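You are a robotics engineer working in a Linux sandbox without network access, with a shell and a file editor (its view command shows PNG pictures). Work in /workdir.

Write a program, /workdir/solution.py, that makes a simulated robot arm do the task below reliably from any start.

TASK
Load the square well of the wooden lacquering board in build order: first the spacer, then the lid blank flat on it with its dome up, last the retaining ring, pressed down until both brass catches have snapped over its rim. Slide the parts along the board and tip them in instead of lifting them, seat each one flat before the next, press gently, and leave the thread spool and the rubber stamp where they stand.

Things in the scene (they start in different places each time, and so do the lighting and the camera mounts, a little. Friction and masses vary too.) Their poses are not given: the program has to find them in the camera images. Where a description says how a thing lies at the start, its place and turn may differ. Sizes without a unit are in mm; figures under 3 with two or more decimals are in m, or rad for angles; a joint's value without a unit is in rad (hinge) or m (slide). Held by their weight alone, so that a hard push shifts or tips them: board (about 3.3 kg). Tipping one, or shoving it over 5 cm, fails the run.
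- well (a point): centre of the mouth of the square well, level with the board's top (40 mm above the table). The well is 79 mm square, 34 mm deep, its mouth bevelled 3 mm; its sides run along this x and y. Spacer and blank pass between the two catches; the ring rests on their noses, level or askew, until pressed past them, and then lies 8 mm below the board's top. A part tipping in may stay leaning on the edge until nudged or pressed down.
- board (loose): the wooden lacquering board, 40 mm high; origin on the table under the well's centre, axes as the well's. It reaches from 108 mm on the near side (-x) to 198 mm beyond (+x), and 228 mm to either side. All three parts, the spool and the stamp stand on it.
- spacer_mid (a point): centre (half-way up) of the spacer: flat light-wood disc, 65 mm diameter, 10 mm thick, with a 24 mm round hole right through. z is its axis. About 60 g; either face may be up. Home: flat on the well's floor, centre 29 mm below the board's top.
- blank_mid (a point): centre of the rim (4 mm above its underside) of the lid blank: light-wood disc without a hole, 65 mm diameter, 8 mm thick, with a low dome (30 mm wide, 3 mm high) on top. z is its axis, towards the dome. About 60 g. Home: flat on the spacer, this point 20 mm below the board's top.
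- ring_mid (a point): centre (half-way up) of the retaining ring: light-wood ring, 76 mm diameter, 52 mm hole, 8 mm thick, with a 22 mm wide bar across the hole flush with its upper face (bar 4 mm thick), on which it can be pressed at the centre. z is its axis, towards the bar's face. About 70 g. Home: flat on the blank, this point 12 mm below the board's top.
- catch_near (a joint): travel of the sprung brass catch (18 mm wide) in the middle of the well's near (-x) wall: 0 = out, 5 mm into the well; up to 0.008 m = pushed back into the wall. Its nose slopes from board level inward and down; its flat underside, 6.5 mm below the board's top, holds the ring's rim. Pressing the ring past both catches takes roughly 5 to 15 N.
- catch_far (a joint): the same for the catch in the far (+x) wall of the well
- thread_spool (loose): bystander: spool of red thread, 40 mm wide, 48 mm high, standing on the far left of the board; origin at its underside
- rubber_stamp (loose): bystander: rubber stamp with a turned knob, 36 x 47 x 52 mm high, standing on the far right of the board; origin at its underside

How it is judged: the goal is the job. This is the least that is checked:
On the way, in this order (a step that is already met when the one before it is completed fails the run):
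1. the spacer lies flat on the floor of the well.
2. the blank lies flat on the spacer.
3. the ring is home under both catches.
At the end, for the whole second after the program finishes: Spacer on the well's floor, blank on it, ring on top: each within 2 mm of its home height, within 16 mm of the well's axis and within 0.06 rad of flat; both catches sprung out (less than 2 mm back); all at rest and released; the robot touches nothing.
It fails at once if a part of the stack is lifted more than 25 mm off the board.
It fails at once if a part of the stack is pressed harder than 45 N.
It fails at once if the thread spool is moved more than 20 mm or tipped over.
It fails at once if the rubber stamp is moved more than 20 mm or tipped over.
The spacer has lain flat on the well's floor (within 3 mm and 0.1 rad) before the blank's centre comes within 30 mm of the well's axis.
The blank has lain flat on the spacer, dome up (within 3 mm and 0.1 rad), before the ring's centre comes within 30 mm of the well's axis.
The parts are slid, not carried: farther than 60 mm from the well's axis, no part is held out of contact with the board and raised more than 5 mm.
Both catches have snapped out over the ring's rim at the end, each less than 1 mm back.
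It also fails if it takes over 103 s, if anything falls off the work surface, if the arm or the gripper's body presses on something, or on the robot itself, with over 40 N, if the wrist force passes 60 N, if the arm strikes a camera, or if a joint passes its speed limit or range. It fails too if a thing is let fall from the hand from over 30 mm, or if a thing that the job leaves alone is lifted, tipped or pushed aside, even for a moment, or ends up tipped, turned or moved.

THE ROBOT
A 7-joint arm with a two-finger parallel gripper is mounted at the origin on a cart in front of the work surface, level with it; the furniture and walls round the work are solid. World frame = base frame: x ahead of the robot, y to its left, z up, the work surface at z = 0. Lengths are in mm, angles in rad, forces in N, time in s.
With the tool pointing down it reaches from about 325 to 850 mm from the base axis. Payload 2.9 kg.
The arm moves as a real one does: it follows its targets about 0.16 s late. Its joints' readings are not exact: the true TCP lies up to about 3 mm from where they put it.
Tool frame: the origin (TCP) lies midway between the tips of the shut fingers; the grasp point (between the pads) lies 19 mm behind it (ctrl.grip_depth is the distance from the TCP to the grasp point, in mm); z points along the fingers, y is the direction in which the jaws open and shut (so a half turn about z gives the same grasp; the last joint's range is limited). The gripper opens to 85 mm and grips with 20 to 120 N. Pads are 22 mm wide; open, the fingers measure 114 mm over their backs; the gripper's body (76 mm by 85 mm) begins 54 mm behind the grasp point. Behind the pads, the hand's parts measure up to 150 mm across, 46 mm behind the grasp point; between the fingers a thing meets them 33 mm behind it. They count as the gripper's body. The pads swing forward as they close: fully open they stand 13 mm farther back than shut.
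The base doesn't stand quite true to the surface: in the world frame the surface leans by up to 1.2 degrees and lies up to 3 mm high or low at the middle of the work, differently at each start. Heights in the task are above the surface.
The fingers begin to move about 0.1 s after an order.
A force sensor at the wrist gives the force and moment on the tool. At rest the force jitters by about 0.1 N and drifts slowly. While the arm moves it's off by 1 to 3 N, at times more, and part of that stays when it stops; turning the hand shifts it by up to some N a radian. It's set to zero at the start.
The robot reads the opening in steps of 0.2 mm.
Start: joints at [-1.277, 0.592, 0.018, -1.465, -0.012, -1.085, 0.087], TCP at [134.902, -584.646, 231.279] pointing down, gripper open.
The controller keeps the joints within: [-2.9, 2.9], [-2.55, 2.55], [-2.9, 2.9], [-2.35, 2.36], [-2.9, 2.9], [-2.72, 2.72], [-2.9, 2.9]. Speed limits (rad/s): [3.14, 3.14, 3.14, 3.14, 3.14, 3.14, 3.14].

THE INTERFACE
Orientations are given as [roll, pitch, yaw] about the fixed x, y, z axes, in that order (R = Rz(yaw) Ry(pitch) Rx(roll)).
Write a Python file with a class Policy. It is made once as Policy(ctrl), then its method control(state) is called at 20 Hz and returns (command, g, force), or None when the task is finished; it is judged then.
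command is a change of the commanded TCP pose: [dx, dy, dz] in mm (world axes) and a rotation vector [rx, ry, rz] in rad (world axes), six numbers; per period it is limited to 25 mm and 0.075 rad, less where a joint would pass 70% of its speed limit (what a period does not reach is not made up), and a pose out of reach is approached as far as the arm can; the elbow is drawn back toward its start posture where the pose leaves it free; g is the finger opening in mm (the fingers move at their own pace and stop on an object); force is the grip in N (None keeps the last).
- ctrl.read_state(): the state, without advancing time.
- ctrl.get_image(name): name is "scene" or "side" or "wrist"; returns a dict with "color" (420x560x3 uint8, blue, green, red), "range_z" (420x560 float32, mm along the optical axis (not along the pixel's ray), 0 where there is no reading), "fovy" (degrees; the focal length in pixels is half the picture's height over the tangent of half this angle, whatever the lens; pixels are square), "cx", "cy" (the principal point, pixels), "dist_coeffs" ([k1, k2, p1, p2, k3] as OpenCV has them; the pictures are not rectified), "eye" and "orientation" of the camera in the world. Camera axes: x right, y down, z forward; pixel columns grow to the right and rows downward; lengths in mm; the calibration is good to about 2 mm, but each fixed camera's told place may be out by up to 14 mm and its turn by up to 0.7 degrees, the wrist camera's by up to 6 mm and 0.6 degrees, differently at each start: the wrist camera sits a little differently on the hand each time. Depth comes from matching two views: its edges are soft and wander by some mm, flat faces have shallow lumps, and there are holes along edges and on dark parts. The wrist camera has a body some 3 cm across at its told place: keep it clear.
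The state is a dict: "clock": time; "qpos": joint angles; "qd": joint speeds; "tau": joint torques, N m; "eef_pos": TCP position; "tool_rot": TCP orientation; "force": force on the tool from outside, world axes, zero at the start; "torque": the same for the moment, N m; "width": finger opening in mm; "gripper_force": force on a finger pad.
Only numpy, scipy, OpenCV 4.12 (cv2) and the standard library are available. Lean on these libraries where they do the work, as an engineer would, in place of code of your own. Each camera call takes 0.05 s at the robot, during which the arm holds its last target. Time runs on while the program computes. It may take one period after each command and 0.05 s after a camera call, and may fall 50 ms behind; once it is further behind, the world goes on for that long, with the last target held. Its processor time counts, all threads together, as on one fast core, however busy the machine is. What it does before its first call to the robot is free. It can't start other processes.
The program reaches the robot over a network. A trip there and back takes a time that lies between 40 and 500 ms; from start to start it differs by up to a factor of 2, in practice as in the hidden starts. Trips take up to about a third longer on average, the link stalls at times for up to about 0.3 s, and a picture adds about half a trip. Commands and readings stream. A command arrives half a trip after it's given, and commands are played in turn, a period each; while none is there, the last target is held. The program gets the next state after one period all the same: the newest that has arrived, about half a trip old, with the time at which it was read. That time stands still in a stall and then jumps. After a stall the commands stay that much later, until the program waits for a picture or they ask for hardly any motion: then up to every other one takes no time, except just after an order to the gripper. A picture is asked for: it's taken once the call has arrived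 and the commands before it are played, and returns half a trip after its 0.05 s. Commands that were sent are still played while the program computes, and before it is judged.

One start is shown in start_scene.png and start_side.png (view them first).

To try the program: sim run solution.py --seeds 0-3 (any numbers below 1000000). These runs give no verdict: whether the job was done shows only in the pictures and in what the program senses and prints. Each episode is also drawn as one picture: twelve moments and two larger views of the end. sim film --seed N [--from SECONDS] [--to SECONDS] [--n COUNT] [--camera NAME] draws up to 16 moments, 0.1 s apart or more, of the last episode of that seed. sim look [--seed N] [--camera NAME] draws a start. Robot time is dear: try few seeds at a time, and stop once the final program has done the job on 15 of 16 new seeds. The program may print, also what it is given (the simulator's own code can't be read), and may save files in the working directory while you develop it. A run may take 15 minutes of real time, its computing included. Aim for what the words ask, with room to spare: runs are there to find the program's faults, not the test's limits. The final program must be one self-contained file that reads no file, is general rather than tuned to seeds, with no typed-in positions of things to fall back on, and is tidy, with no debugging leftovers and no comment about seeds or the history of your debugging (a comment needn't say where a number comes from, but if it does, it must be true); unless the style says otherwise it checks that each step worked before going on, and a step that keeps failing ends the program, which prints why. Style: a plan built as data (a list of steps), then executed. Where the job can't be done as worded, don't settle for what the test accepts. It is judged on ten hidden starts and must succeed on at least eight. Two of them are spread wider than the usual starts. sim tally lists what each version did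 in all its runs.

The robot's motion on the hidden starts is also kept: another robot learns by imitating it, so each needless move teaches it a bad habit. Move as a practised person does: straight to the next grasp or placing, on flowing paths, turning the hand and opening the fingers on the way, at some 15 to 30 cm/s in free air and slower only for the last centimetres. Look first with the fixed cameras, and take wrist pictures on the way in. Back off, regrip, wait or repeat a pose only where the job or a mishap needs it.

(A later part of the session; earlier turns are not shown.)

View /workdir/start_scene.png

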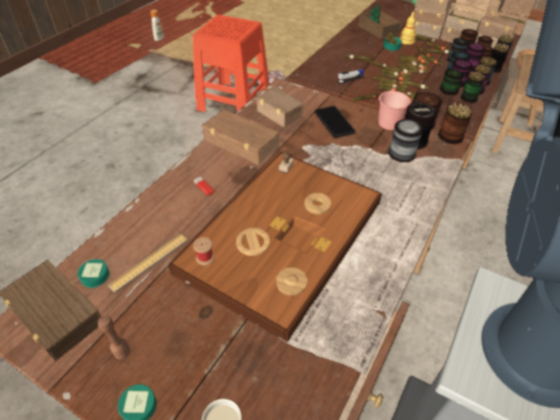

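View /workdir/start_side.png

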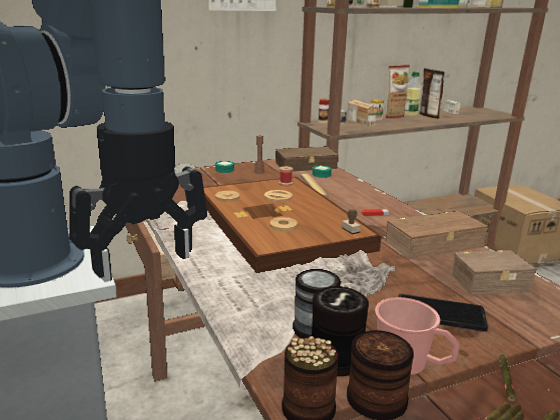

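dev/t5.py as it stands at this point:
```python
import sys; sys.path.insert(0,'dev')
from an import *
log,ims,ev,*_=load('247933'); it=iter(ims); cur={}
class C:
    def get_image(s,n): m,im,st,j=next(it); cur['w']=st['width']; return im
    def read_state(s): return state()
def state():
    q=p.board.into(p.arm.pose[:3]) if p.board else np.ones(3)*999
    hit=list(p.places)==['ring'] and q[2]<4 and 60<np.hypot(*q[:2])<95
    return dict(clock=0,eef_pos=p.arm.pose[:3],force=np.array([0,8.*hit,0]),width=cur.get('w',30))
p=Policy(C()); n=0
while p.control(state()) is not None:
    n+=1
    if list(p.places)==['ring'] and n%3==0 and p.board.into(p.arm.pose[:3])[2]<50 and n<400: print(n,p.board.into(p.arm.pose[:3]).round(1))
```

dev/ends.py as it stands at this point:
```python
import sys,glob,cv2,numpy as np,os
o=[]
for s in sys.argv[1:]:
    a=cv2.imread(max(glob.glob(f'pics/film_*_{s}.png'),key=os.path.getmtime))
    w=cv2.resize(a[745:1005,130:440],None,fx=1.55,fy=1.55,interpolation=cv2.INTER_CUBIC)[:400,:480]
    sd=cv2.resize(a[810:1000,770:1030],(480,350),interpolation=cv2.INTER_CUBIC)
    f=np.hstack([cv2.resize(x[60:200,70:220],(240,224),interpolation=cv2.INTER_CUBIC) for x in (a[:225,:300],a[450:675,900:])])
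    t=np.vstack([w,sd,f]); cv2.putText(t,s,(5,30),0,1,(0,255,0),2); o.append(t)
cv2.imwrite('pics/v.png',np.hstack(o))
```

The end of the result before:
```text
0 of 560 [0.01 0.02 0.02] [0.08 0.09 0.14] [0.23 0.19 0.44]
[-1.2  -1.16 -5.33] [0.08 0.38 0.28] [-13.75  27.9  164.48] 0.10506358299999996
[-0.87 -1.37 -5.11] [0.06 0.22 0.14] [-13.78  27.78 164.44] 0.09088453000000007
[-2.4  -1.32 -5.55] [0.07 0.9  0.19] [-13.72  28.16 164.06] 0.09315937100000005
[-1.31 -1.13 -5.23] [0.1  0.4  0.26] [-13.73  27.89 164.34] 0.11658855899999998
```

```bash
cd /workdir && awk 'length>100{print FNR": "$0}' solution.py; python3 -m pyflakes solution.py; python3 dev/t5.py | tail -1; md5sum solution.py; sim run solution.py --seeds 120-123; sim tally | tail -1; python3 dev/ends.py 120 121 122 123
```

View /workdir/pics/v.png

```text
Done: the stack is seated and both catches hold the ring.
22fc32982ae195cbc57fabfcd90f57b8  solution.py
seed 120: ran (31.03 s, 0.23 s of it while the program computed)
  peaks (forces smoothed over 0.04 s; joint_speed as a share of its limit): {'wrist_N': 8.41, 'joint_speed': 0.26}
  printed:
    Done: the stack is seated and both catches hold the ring.
seed 121: ran (33.49 s, 0.17 s of it while the program computed)
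  peaks (forces smoothed over 0.04 s; joint_speed as a share of its limit): {'wrist_N': 14.84, 'joint_speed': 0.44}
  printed:
    Done: the stack is seated and both catches hold the ring.
seed 122: ran (26.46 s, 0.19 s of it while the program computed)
  peaks (forces smoothed over 0.04 s; joint_speed as a share of its limit): {'wrist_N': 5.59, 'joint_speed': 0.28}
  printed:
    Done: the stack is seated and both catches hold the ring.
seed 123: ran (28.07 s, 0.22 s of it while the program computed)
  peaks (forces smoothed over 0.04 s; joint_speed as a share of its limit): {'wrist_N': 7.17, 'joint_speed': 0.35}
  printed:
    Done: the stack is seated and both catches hold the ring.
seed 120 drawn, picture: /workdir/pics/film_76_120.png
seed 121 drawn, picture: /workdir/pics/film_76_121.png
seed 122 drawn, picture: /workdir/pics/film_76_122.png
seed 123 drawn, picture: /workdir/pics/film_76_123.png
4 run
version 19, solution.py as it stands: 4 runs, on seeds 120-123; peak wrist force 15 N, highest fall 8 mm, largest shift of a thing to be left alone 0 mm
```

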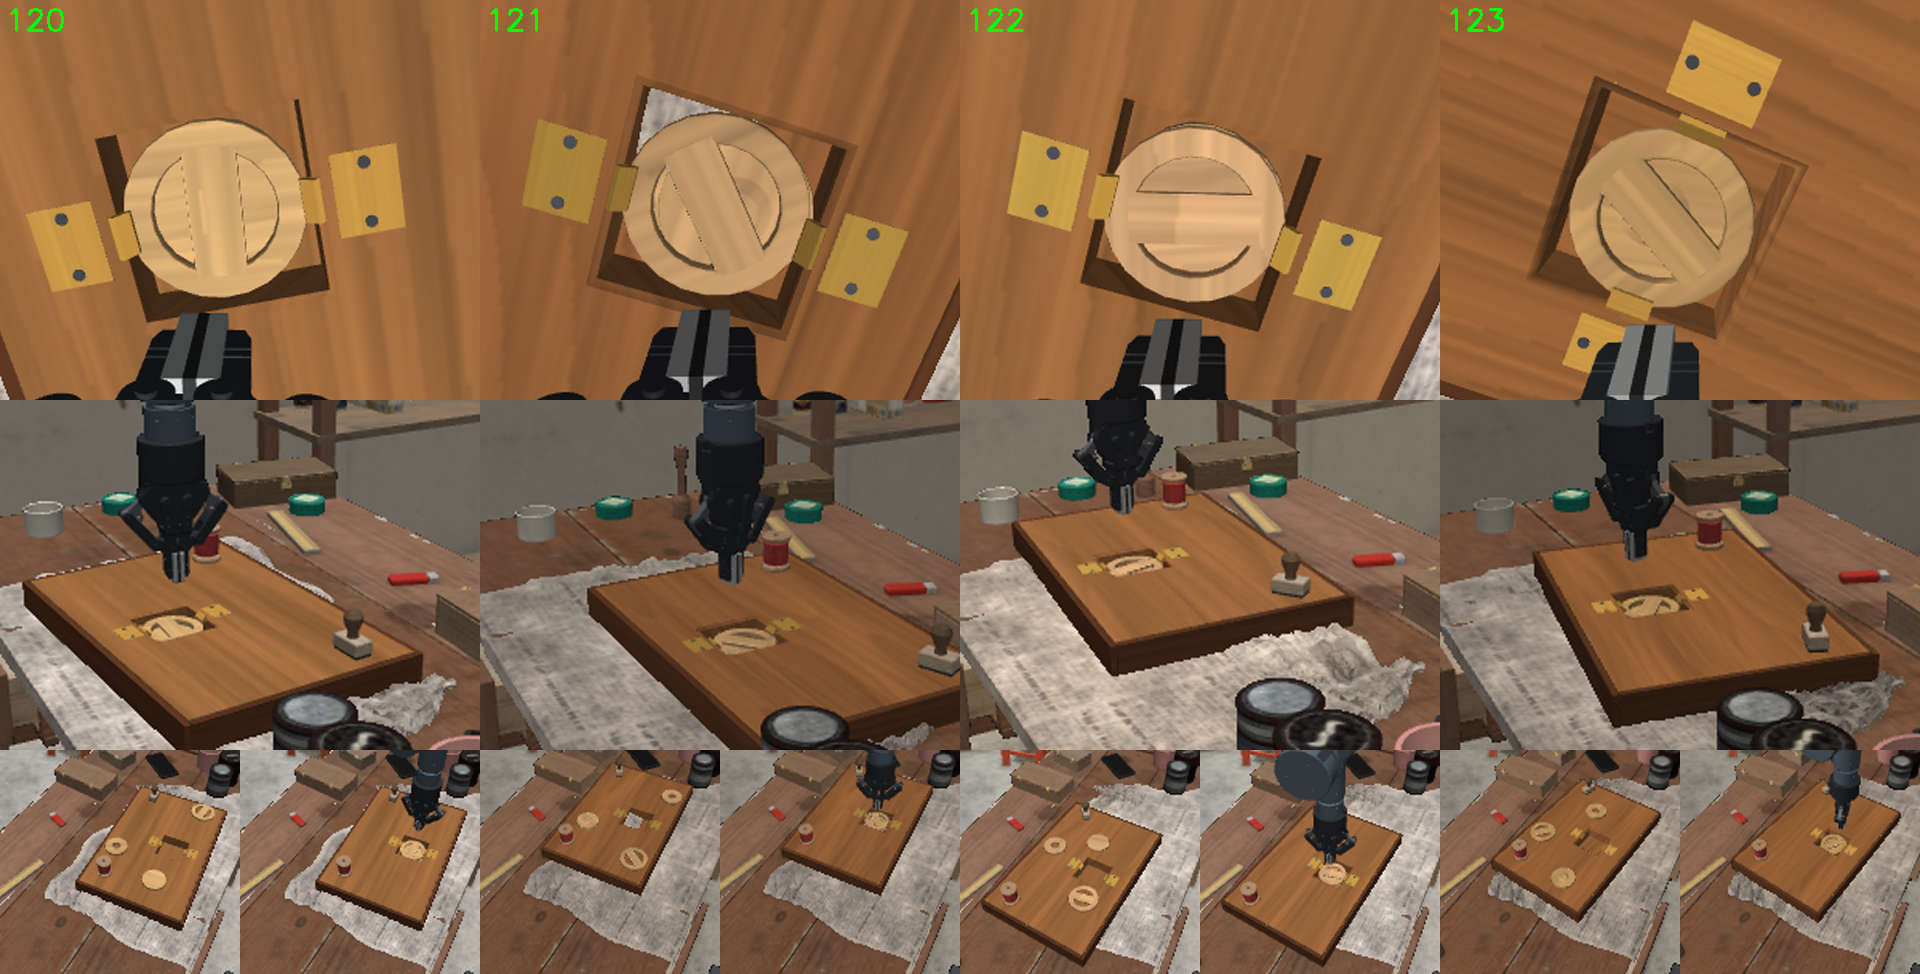

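```bash
cd /workdir && sim run solution.py --seeds 124-127; sim tally | tail -1; python3 dev/ends.py 124 125 126 127
```

View /workdir/pics/v.png

```text
seed 124: ran (30.82 s, 0.11 s of it while the program computed)
  peaks (forces smoothed over 0.04 s; joint_speed as a share of its limit): {'wrist_N': 6.79, 'joint_speed': 0.46}
  printed:
    Done: the stack is seated and both catches hold the ring.
seed 125: ran (30.39 s, 0.1 s of it while the program computed)
  peaks (forces smoothed over 0.04 s; joint_speed as a share of its limit): {'wrist_N': 11.59, 'joint_speed': 0.46}
  printed:
    Done: the stack is seated and both catches hold the ring.
seed 126: ran (29.7 s, 0.11 s of it while the program computed)
  peaks (forces smoothed over 0.04 s; joint_speed as a share of its limit): {'wrist_N': 16.8, 'joint_speed': 0.34}
  printed:
    Done: the stack is seated and both catches hold the ring.
seed 127: ran (28.85 s, 0.11 s of it while the program computed)
  peaks (forces smoothed over 0.04 s; joint_speed as a share of its limit): {'wrist_N': 11.01, 'joint_speed': 0.47}
  printed:
    Done: the stack is seated and both catches hold the ring.
seed 124 drawn, picture: /workdir/pics/film_80_124.png
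seed 125 drawn, picture: /workdir/pics/film_80_125.png
seed 126 drawn, picture: /workdir/pics/film_80_126.png
seed 127 drawn, picture: /workdir/pics/film_80_127.png
4 run
version 19, solution.py as it stands: 8 runs, on seeds 120-127; peak wrist force 17 N, highest fall 8 mm, largest shift of a thing to be left alone 0 mm
```

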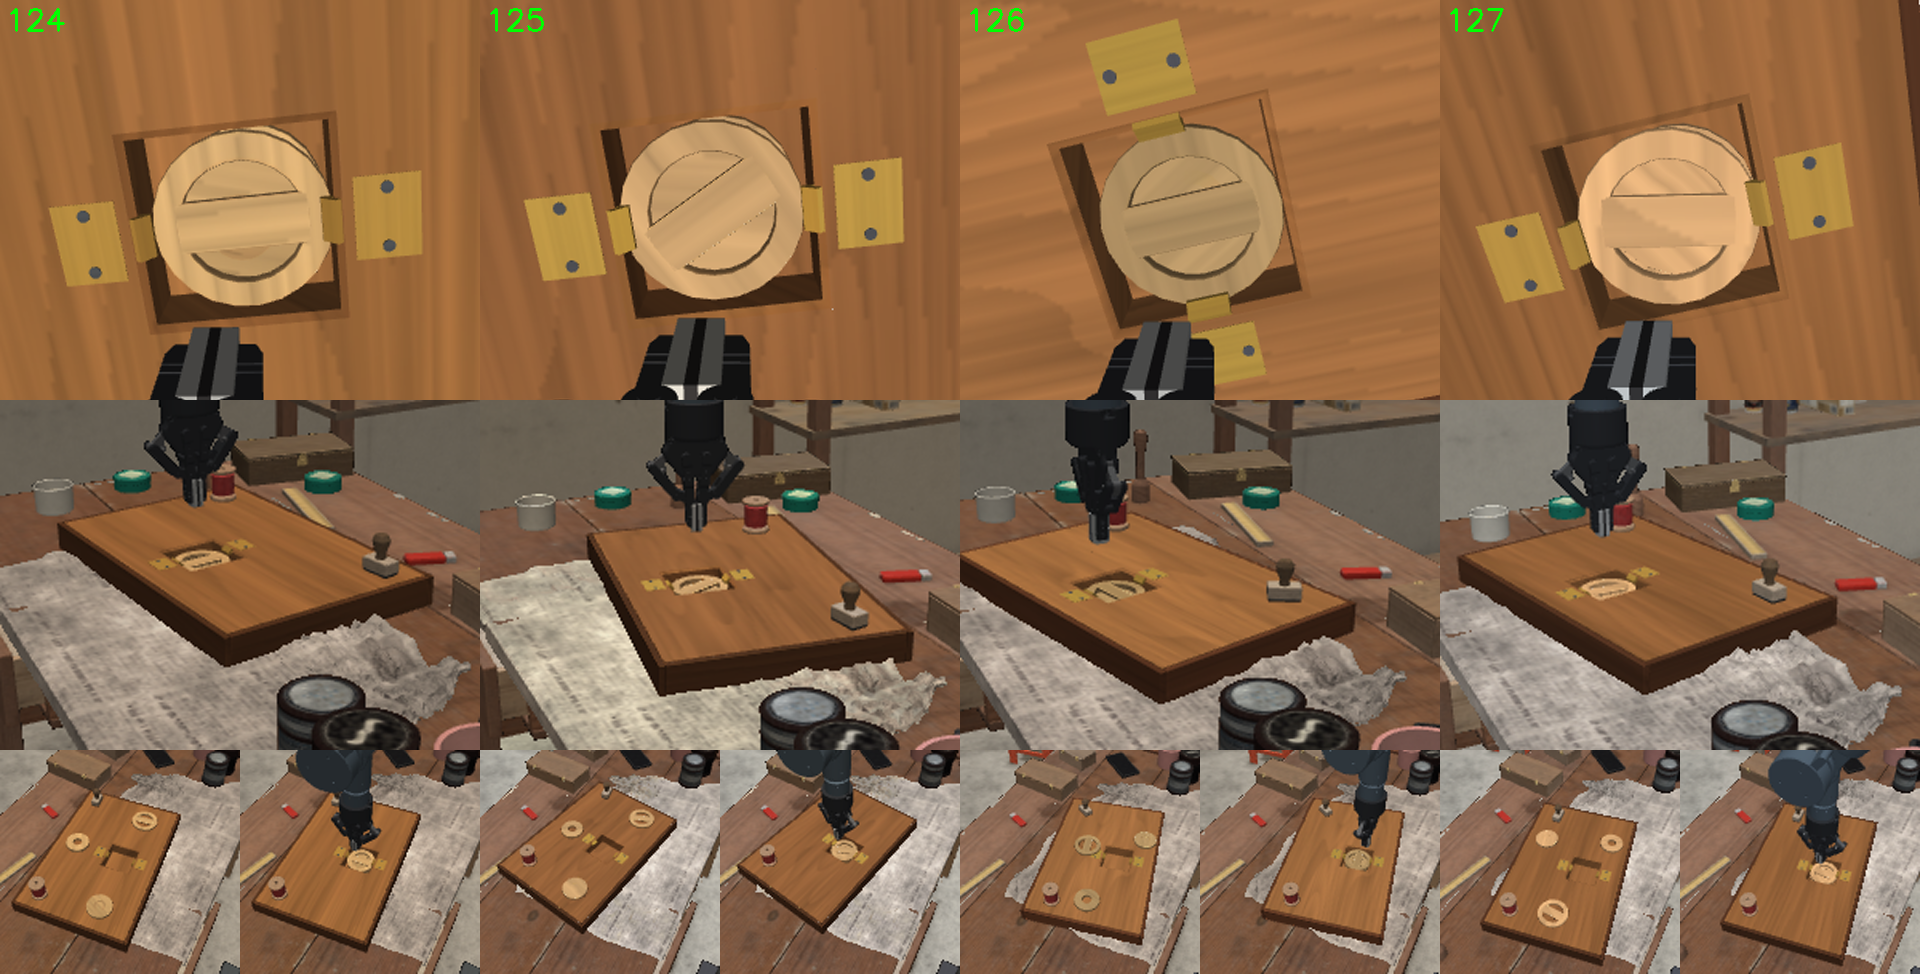

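```bash
cd /workdir && sim run solution.py --seeds 128-131; sim tally | tail -1; python3 dev/ends.py 128 129 130 131
```

View /workdir/pics/v.png

```text
seed 128: ran (30.78 s, 0.23 s of it while the program computed)
  peaks (forces smoothed over 0.04 s; joint_speed as a share of its limit): {'wrist_N': 4.39, 'joint_speed': 0.43}
  printed:
    Done: the stack is seated and both catches hold the ring.
seed 129: ran (27.8 s, 0.12 s of it while the program computed)
  peaks (forces smoothed over 0.04 s; joint_speed as a share of its limit): {'wrist_N': 3.51, 'joint_speed': 0.34}
  printed:
    Done: the stack is seated and both catches hold the ring.
seed 130: ran (33.96 s, 0.18 s of it while the program computed)
  peaks (forces smoothed over 0.04 s; joint_speed as a share of its limit): {'wrist_N': 6.32, 'joint_speed': 0.38}
  printed:
    Done: the stack is seated and both catches hold the ring.
seed 131: ran (30.83 s, 0.17 s of it while the program computed)
  peaks (forces smoothed over 0.04 s; joint_speed as a share of its limit): {'wrist_N': 13.0, 'joint_speed': 0.3}
  printed:
    Done: the stack is seated and both catches hold the ring.
seed 128 drawn, picture: /workdir/pics/film_84_128.png
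seed 129 drawn, picture: /workdir/pics/film_84_129.png
seed 130 drawn, picture: /workdir/pics/film_84_130.png
seed 131 drawn, picture: /workdir/pics/film_84_131.png
4 run
version 19, solution.py as it stands: 12 runs, on seeds 120-131; peak wrist force 17 N, highest fall 8 mm, largest shift of a thing to be left alone 0 mm
```

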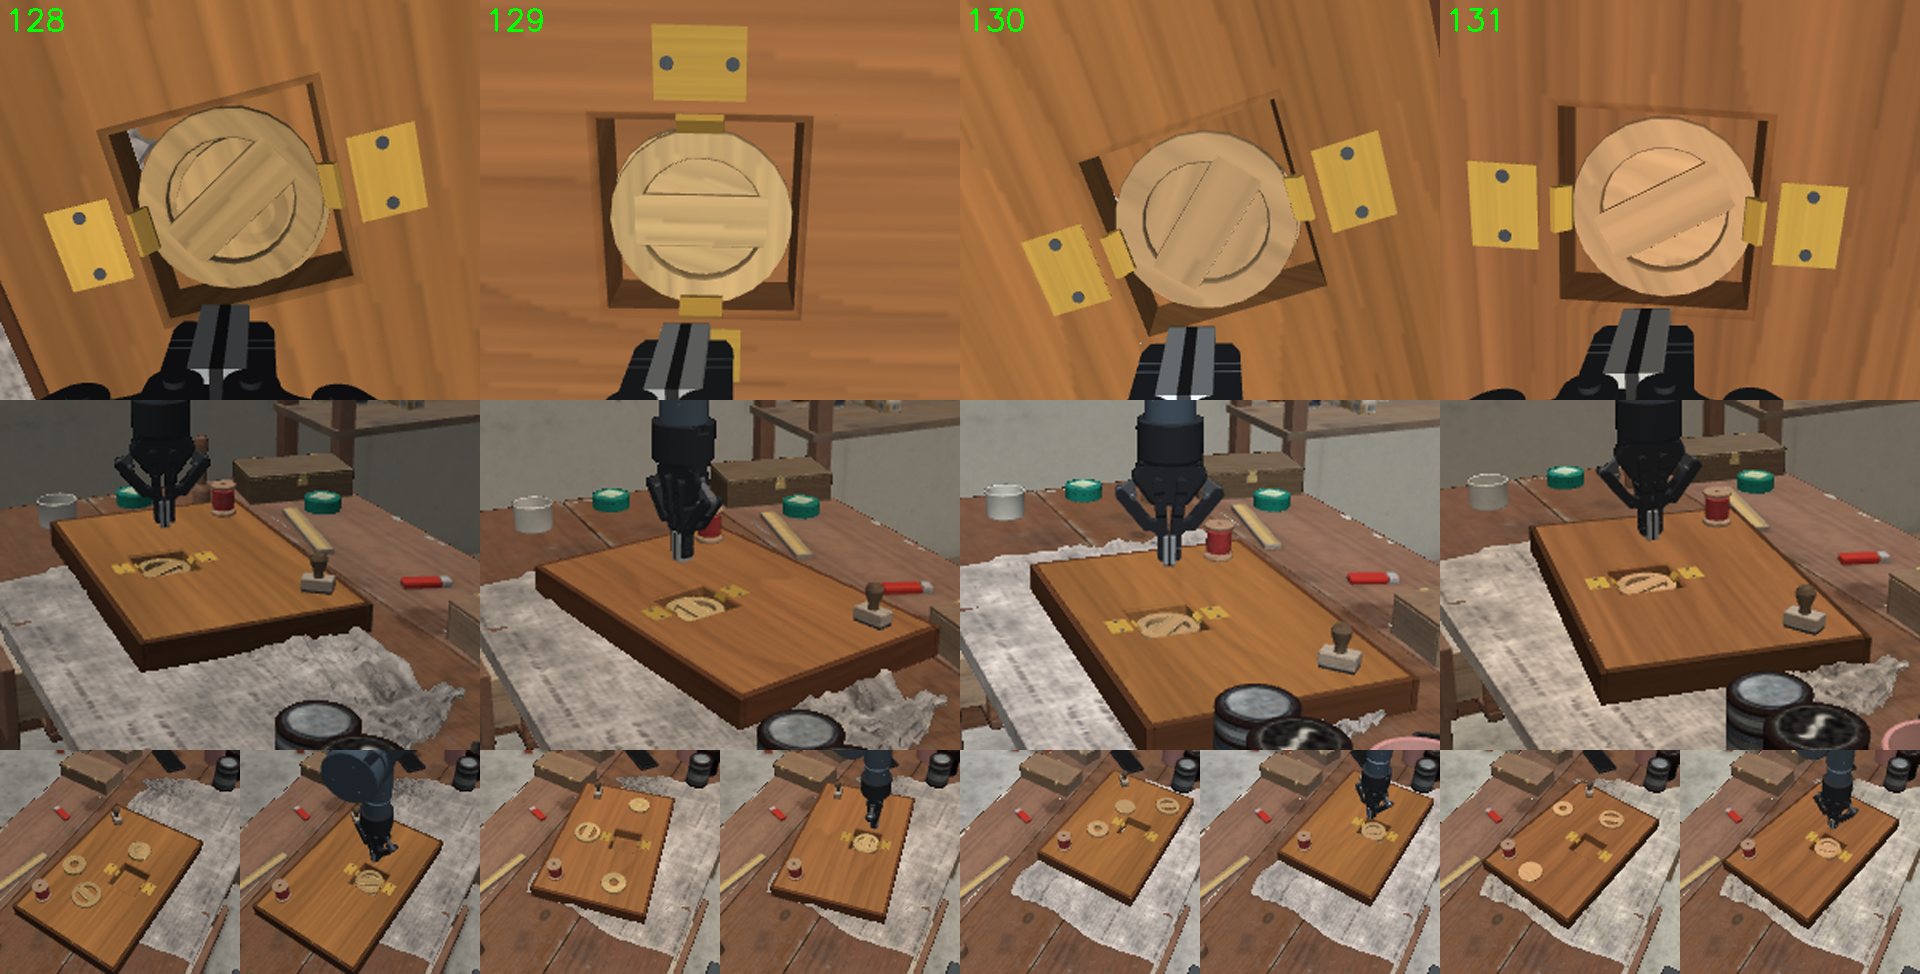

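```bash
cd /workdir && sim run solution.py --seeds 132-135; sim tally; python3 dev/ends.py 132 133 134 135; md5sum solution.py; grep -nE "seed|debug|open\(|pickle|TODO" solution.py
```

View /workdir/pics/v.png

```text
seed 132: ran (38.57 s, 0.24 s of it while the program computed)
  peaks (forces smoothed over 0.04 s; joint_speed as a share of its limit): {'wrist_N': 2.13, 'joint_speed': 0.27}
  printed:
    Done: the stack is seated and both catches hold the ring.
seed 133: ran (31.61 s, 0.28 s of it while the program computed)
  peaks (forces smoothed over 0.04 s; joint_speed as a share of its limit): {'wrist_N': 6.36, 'joint_speed': 0.36}
  printed:
    Done: the stack is seated and both catches hold the ring.
seed 134: ran (30.47 s, 0.19 s of it while the program computed)
  peaks (forces smoothed over 0.04 s; joint_speed as a share of its limit): {'wrist_N': 13.16, 'joint_speed': 0.34}
  printed:
    The ring ran up against something.
    Done: the stack is seated and both catches hold the ring.
seed 135: ran (28.93 s, 0.18 s of it while the program computed)
  peaks (forces smoothed over 0.04 s; joint_speed as a share of its limit): {'wrist_N': 3.7, 'joint_speed': 0.36}
  printed:
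    Done: the stack is seated and both catches hold the ring.
seed 132 drawn, picture: /workdir/pics/film_88_132.png
seed 133 drawn, picture: /workdir/pics/film_88_133.png
seed 134 drawn, picture: /workdir/pics/film_88_134.png
seed 135 drawn, picture: /workdir/pics/film_88_135.png
4 run
versions 1-7: 39 runs
version 8, dev/logged.py: 2 runs, on seeds 17-18; peak wrist force 23 N, highest fall 6 mm, largest shift of a thing to be left alone 0 mm
version 9, dev/logged.py: 2 runs, on seeds 17-18; peak wrist force 23 N, highest fall 5 mm, largest shift of a thing to be left alone 17 mm
version 10, dev/logged.py: 1 runs, on seeds 18; peak wrist force 7 N, highest fall 4 mm, largest shift of a thing to be left alone 0 mm
version 11, dev/logged.py: 2 runs, on seeds 6,21; peak wrist force 17 N, highest fall 7 mm, largest shift of a thing to be left alone 18 mm
version 12, dev/logged.py: 3 runs, on seeds 3,21,24; peak wrist force 11 N, highest fall 7 mm, largest shift of a thing to be left alone 0 mm
version 13, solution.py: 4 runs, on seeds 100-103; peak wrist force 23 N, highest fall 5 mm, largest shift of a thing to be left alone 0 mm
version 14, dev/logged.py: 2 runs, on seeds 101-102; peak wrist force 12 N, highest fall 5 mm, largest shift of a thing to be left alone 0 mm
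version 15, solution.py: 4 runs, on seeds 104-107; peak wrist force 17 N, highest fall 7 mm, largest shift of a thing to be left alone 0 mm
version 16, solution.py: 4 runs, on seeds 108-111; peak wrist force 12 N, highest fall 6 mm, largest shift of a thing to be left alone 0 mm
version 17, solution.py: 8 runs, on seeds 112-119; peak wrist force 22 N, highest fall 8 mm, largest shift of a thing to be left alone 0 mm
version 18, dev/padcap.py: 1 runs, on seeds 117; peak wrist force 1 N, highest fall 0 mm, largest shift of a thing to be left alone 0 mm
version 19, solution.py as it stands: 16 runs, on seeds 120-135; peak wrist force 17 N, highest fall 8 mm, largest shift of a thing to be left alone 10 mm
22fc32982ae195cbc57fabfcd90f57b8  solution.py
423:    tree, seeds = cKDTree(points), points[::8]
424:    centre = seeds[tree.query_ball_point(seeds, part.radius, return_length=True).argmax()]
```

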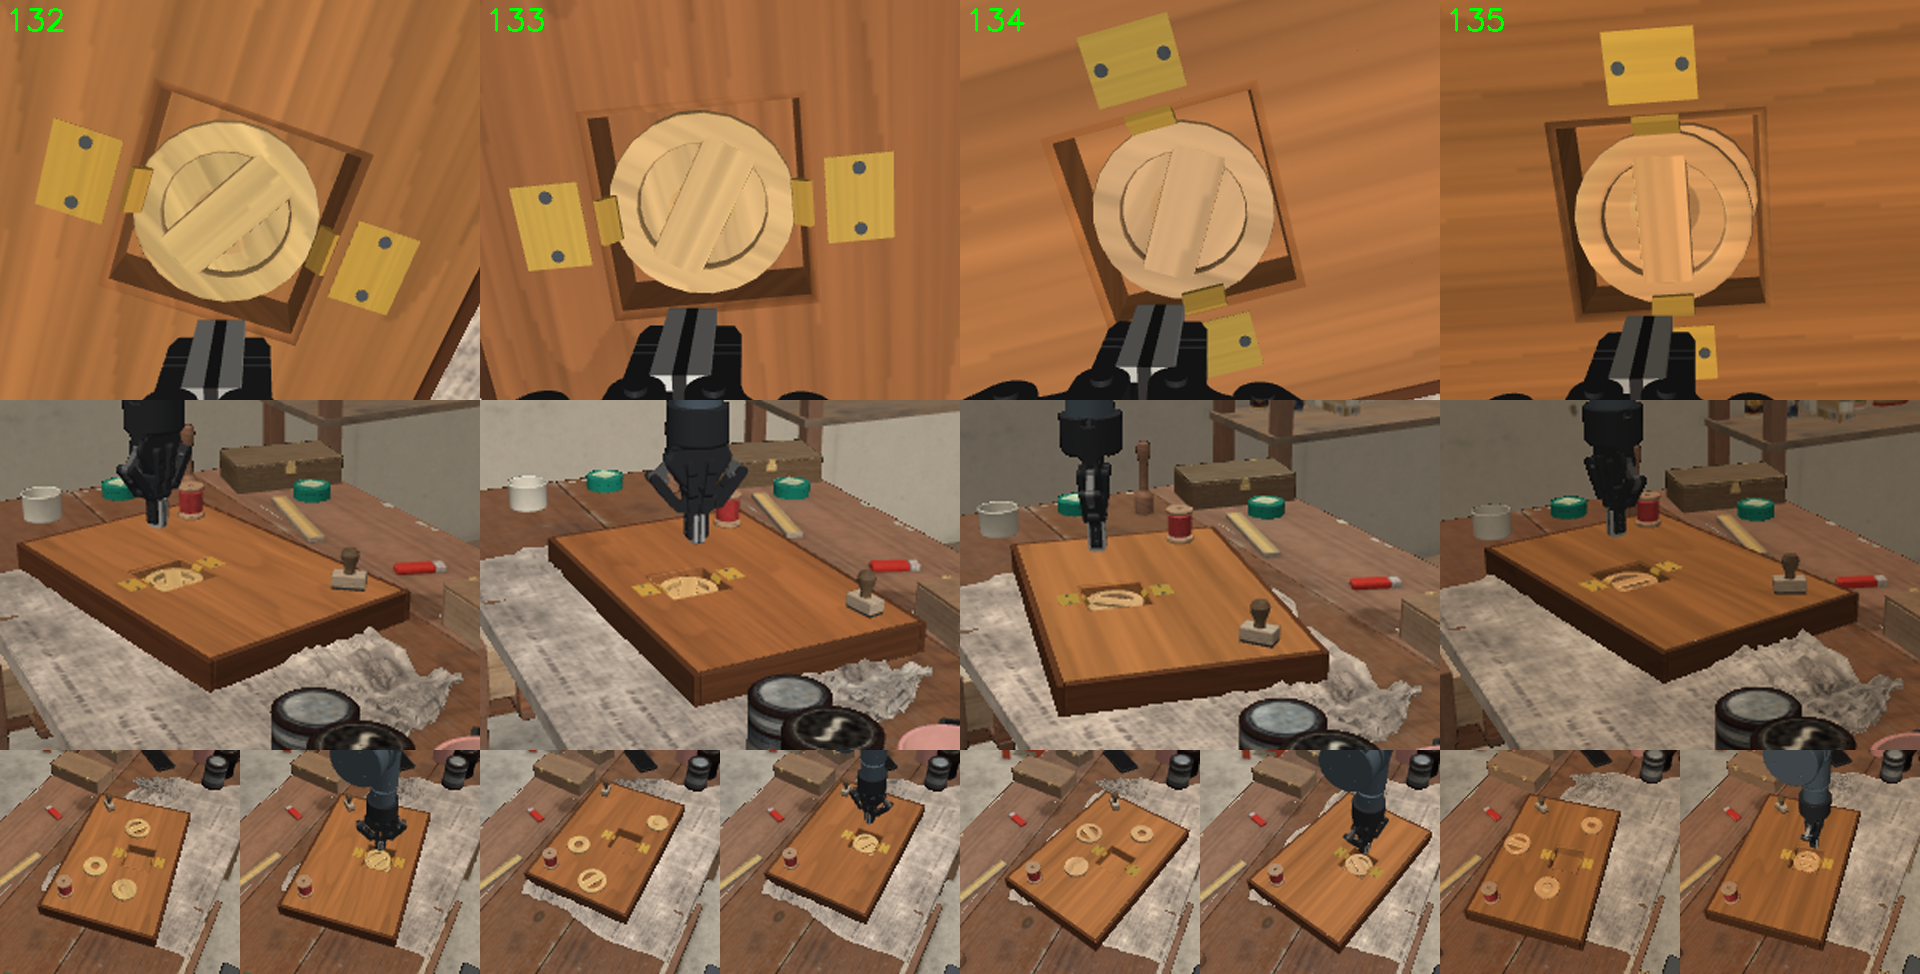

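```bash
cd /workdir && sim film --seed 134 --from 19 --to 25 --n 16 --camera wrist; sim film --seed 134 --from 19 --to 25 --n 16 --camera side
```

View /workdir/pics/part_10_134.png

View /workdir/pics/part_11_134.png

```text
picture: /workdir/pics/part_10_134.png
picture: /workdir/pics/part_11_134.png
```

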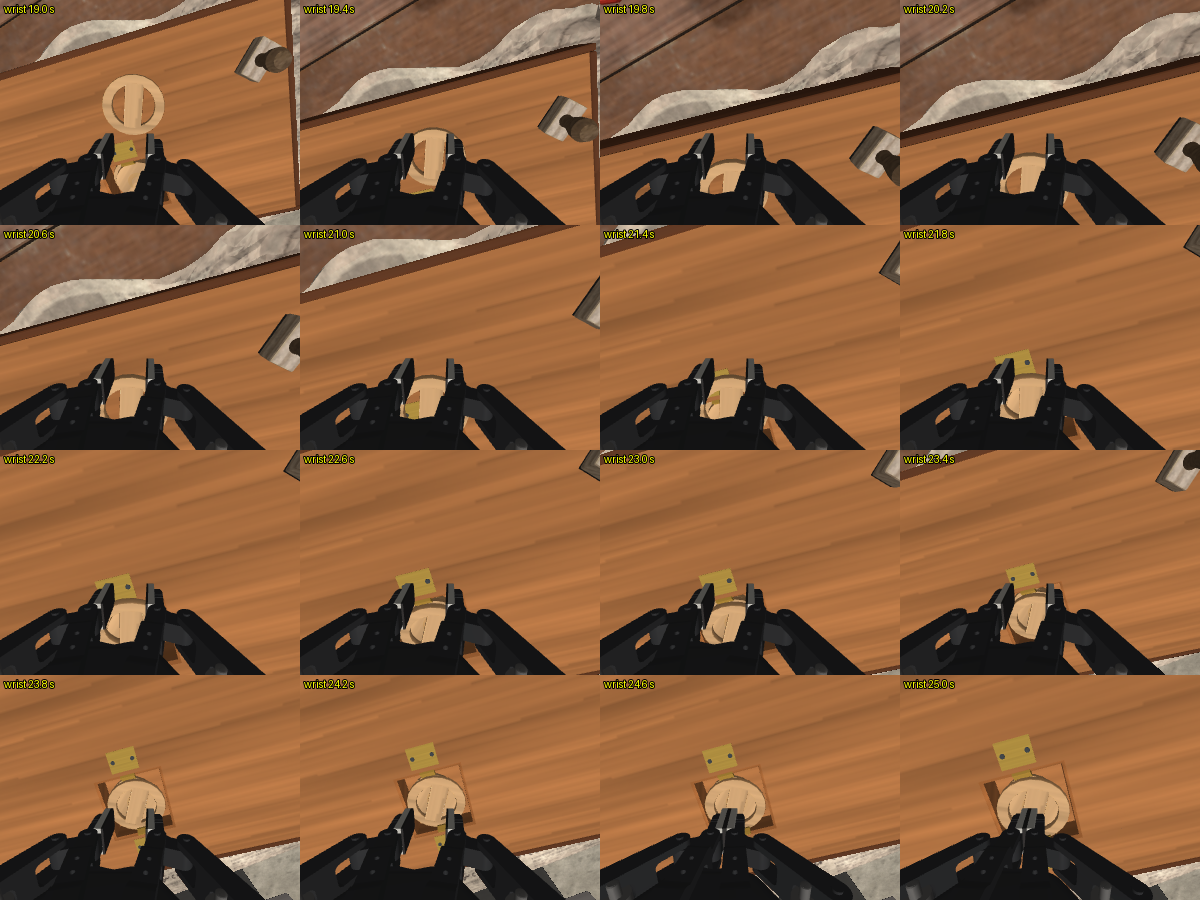

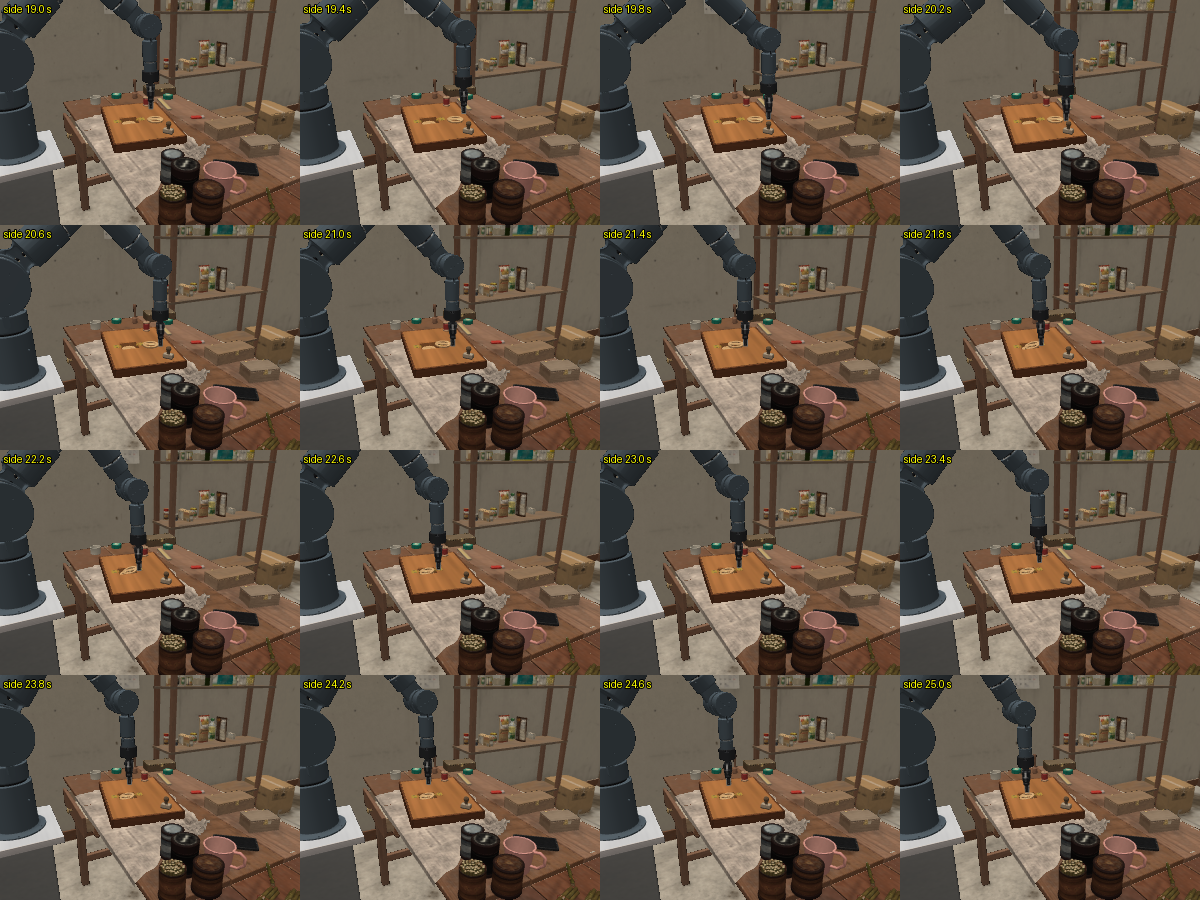

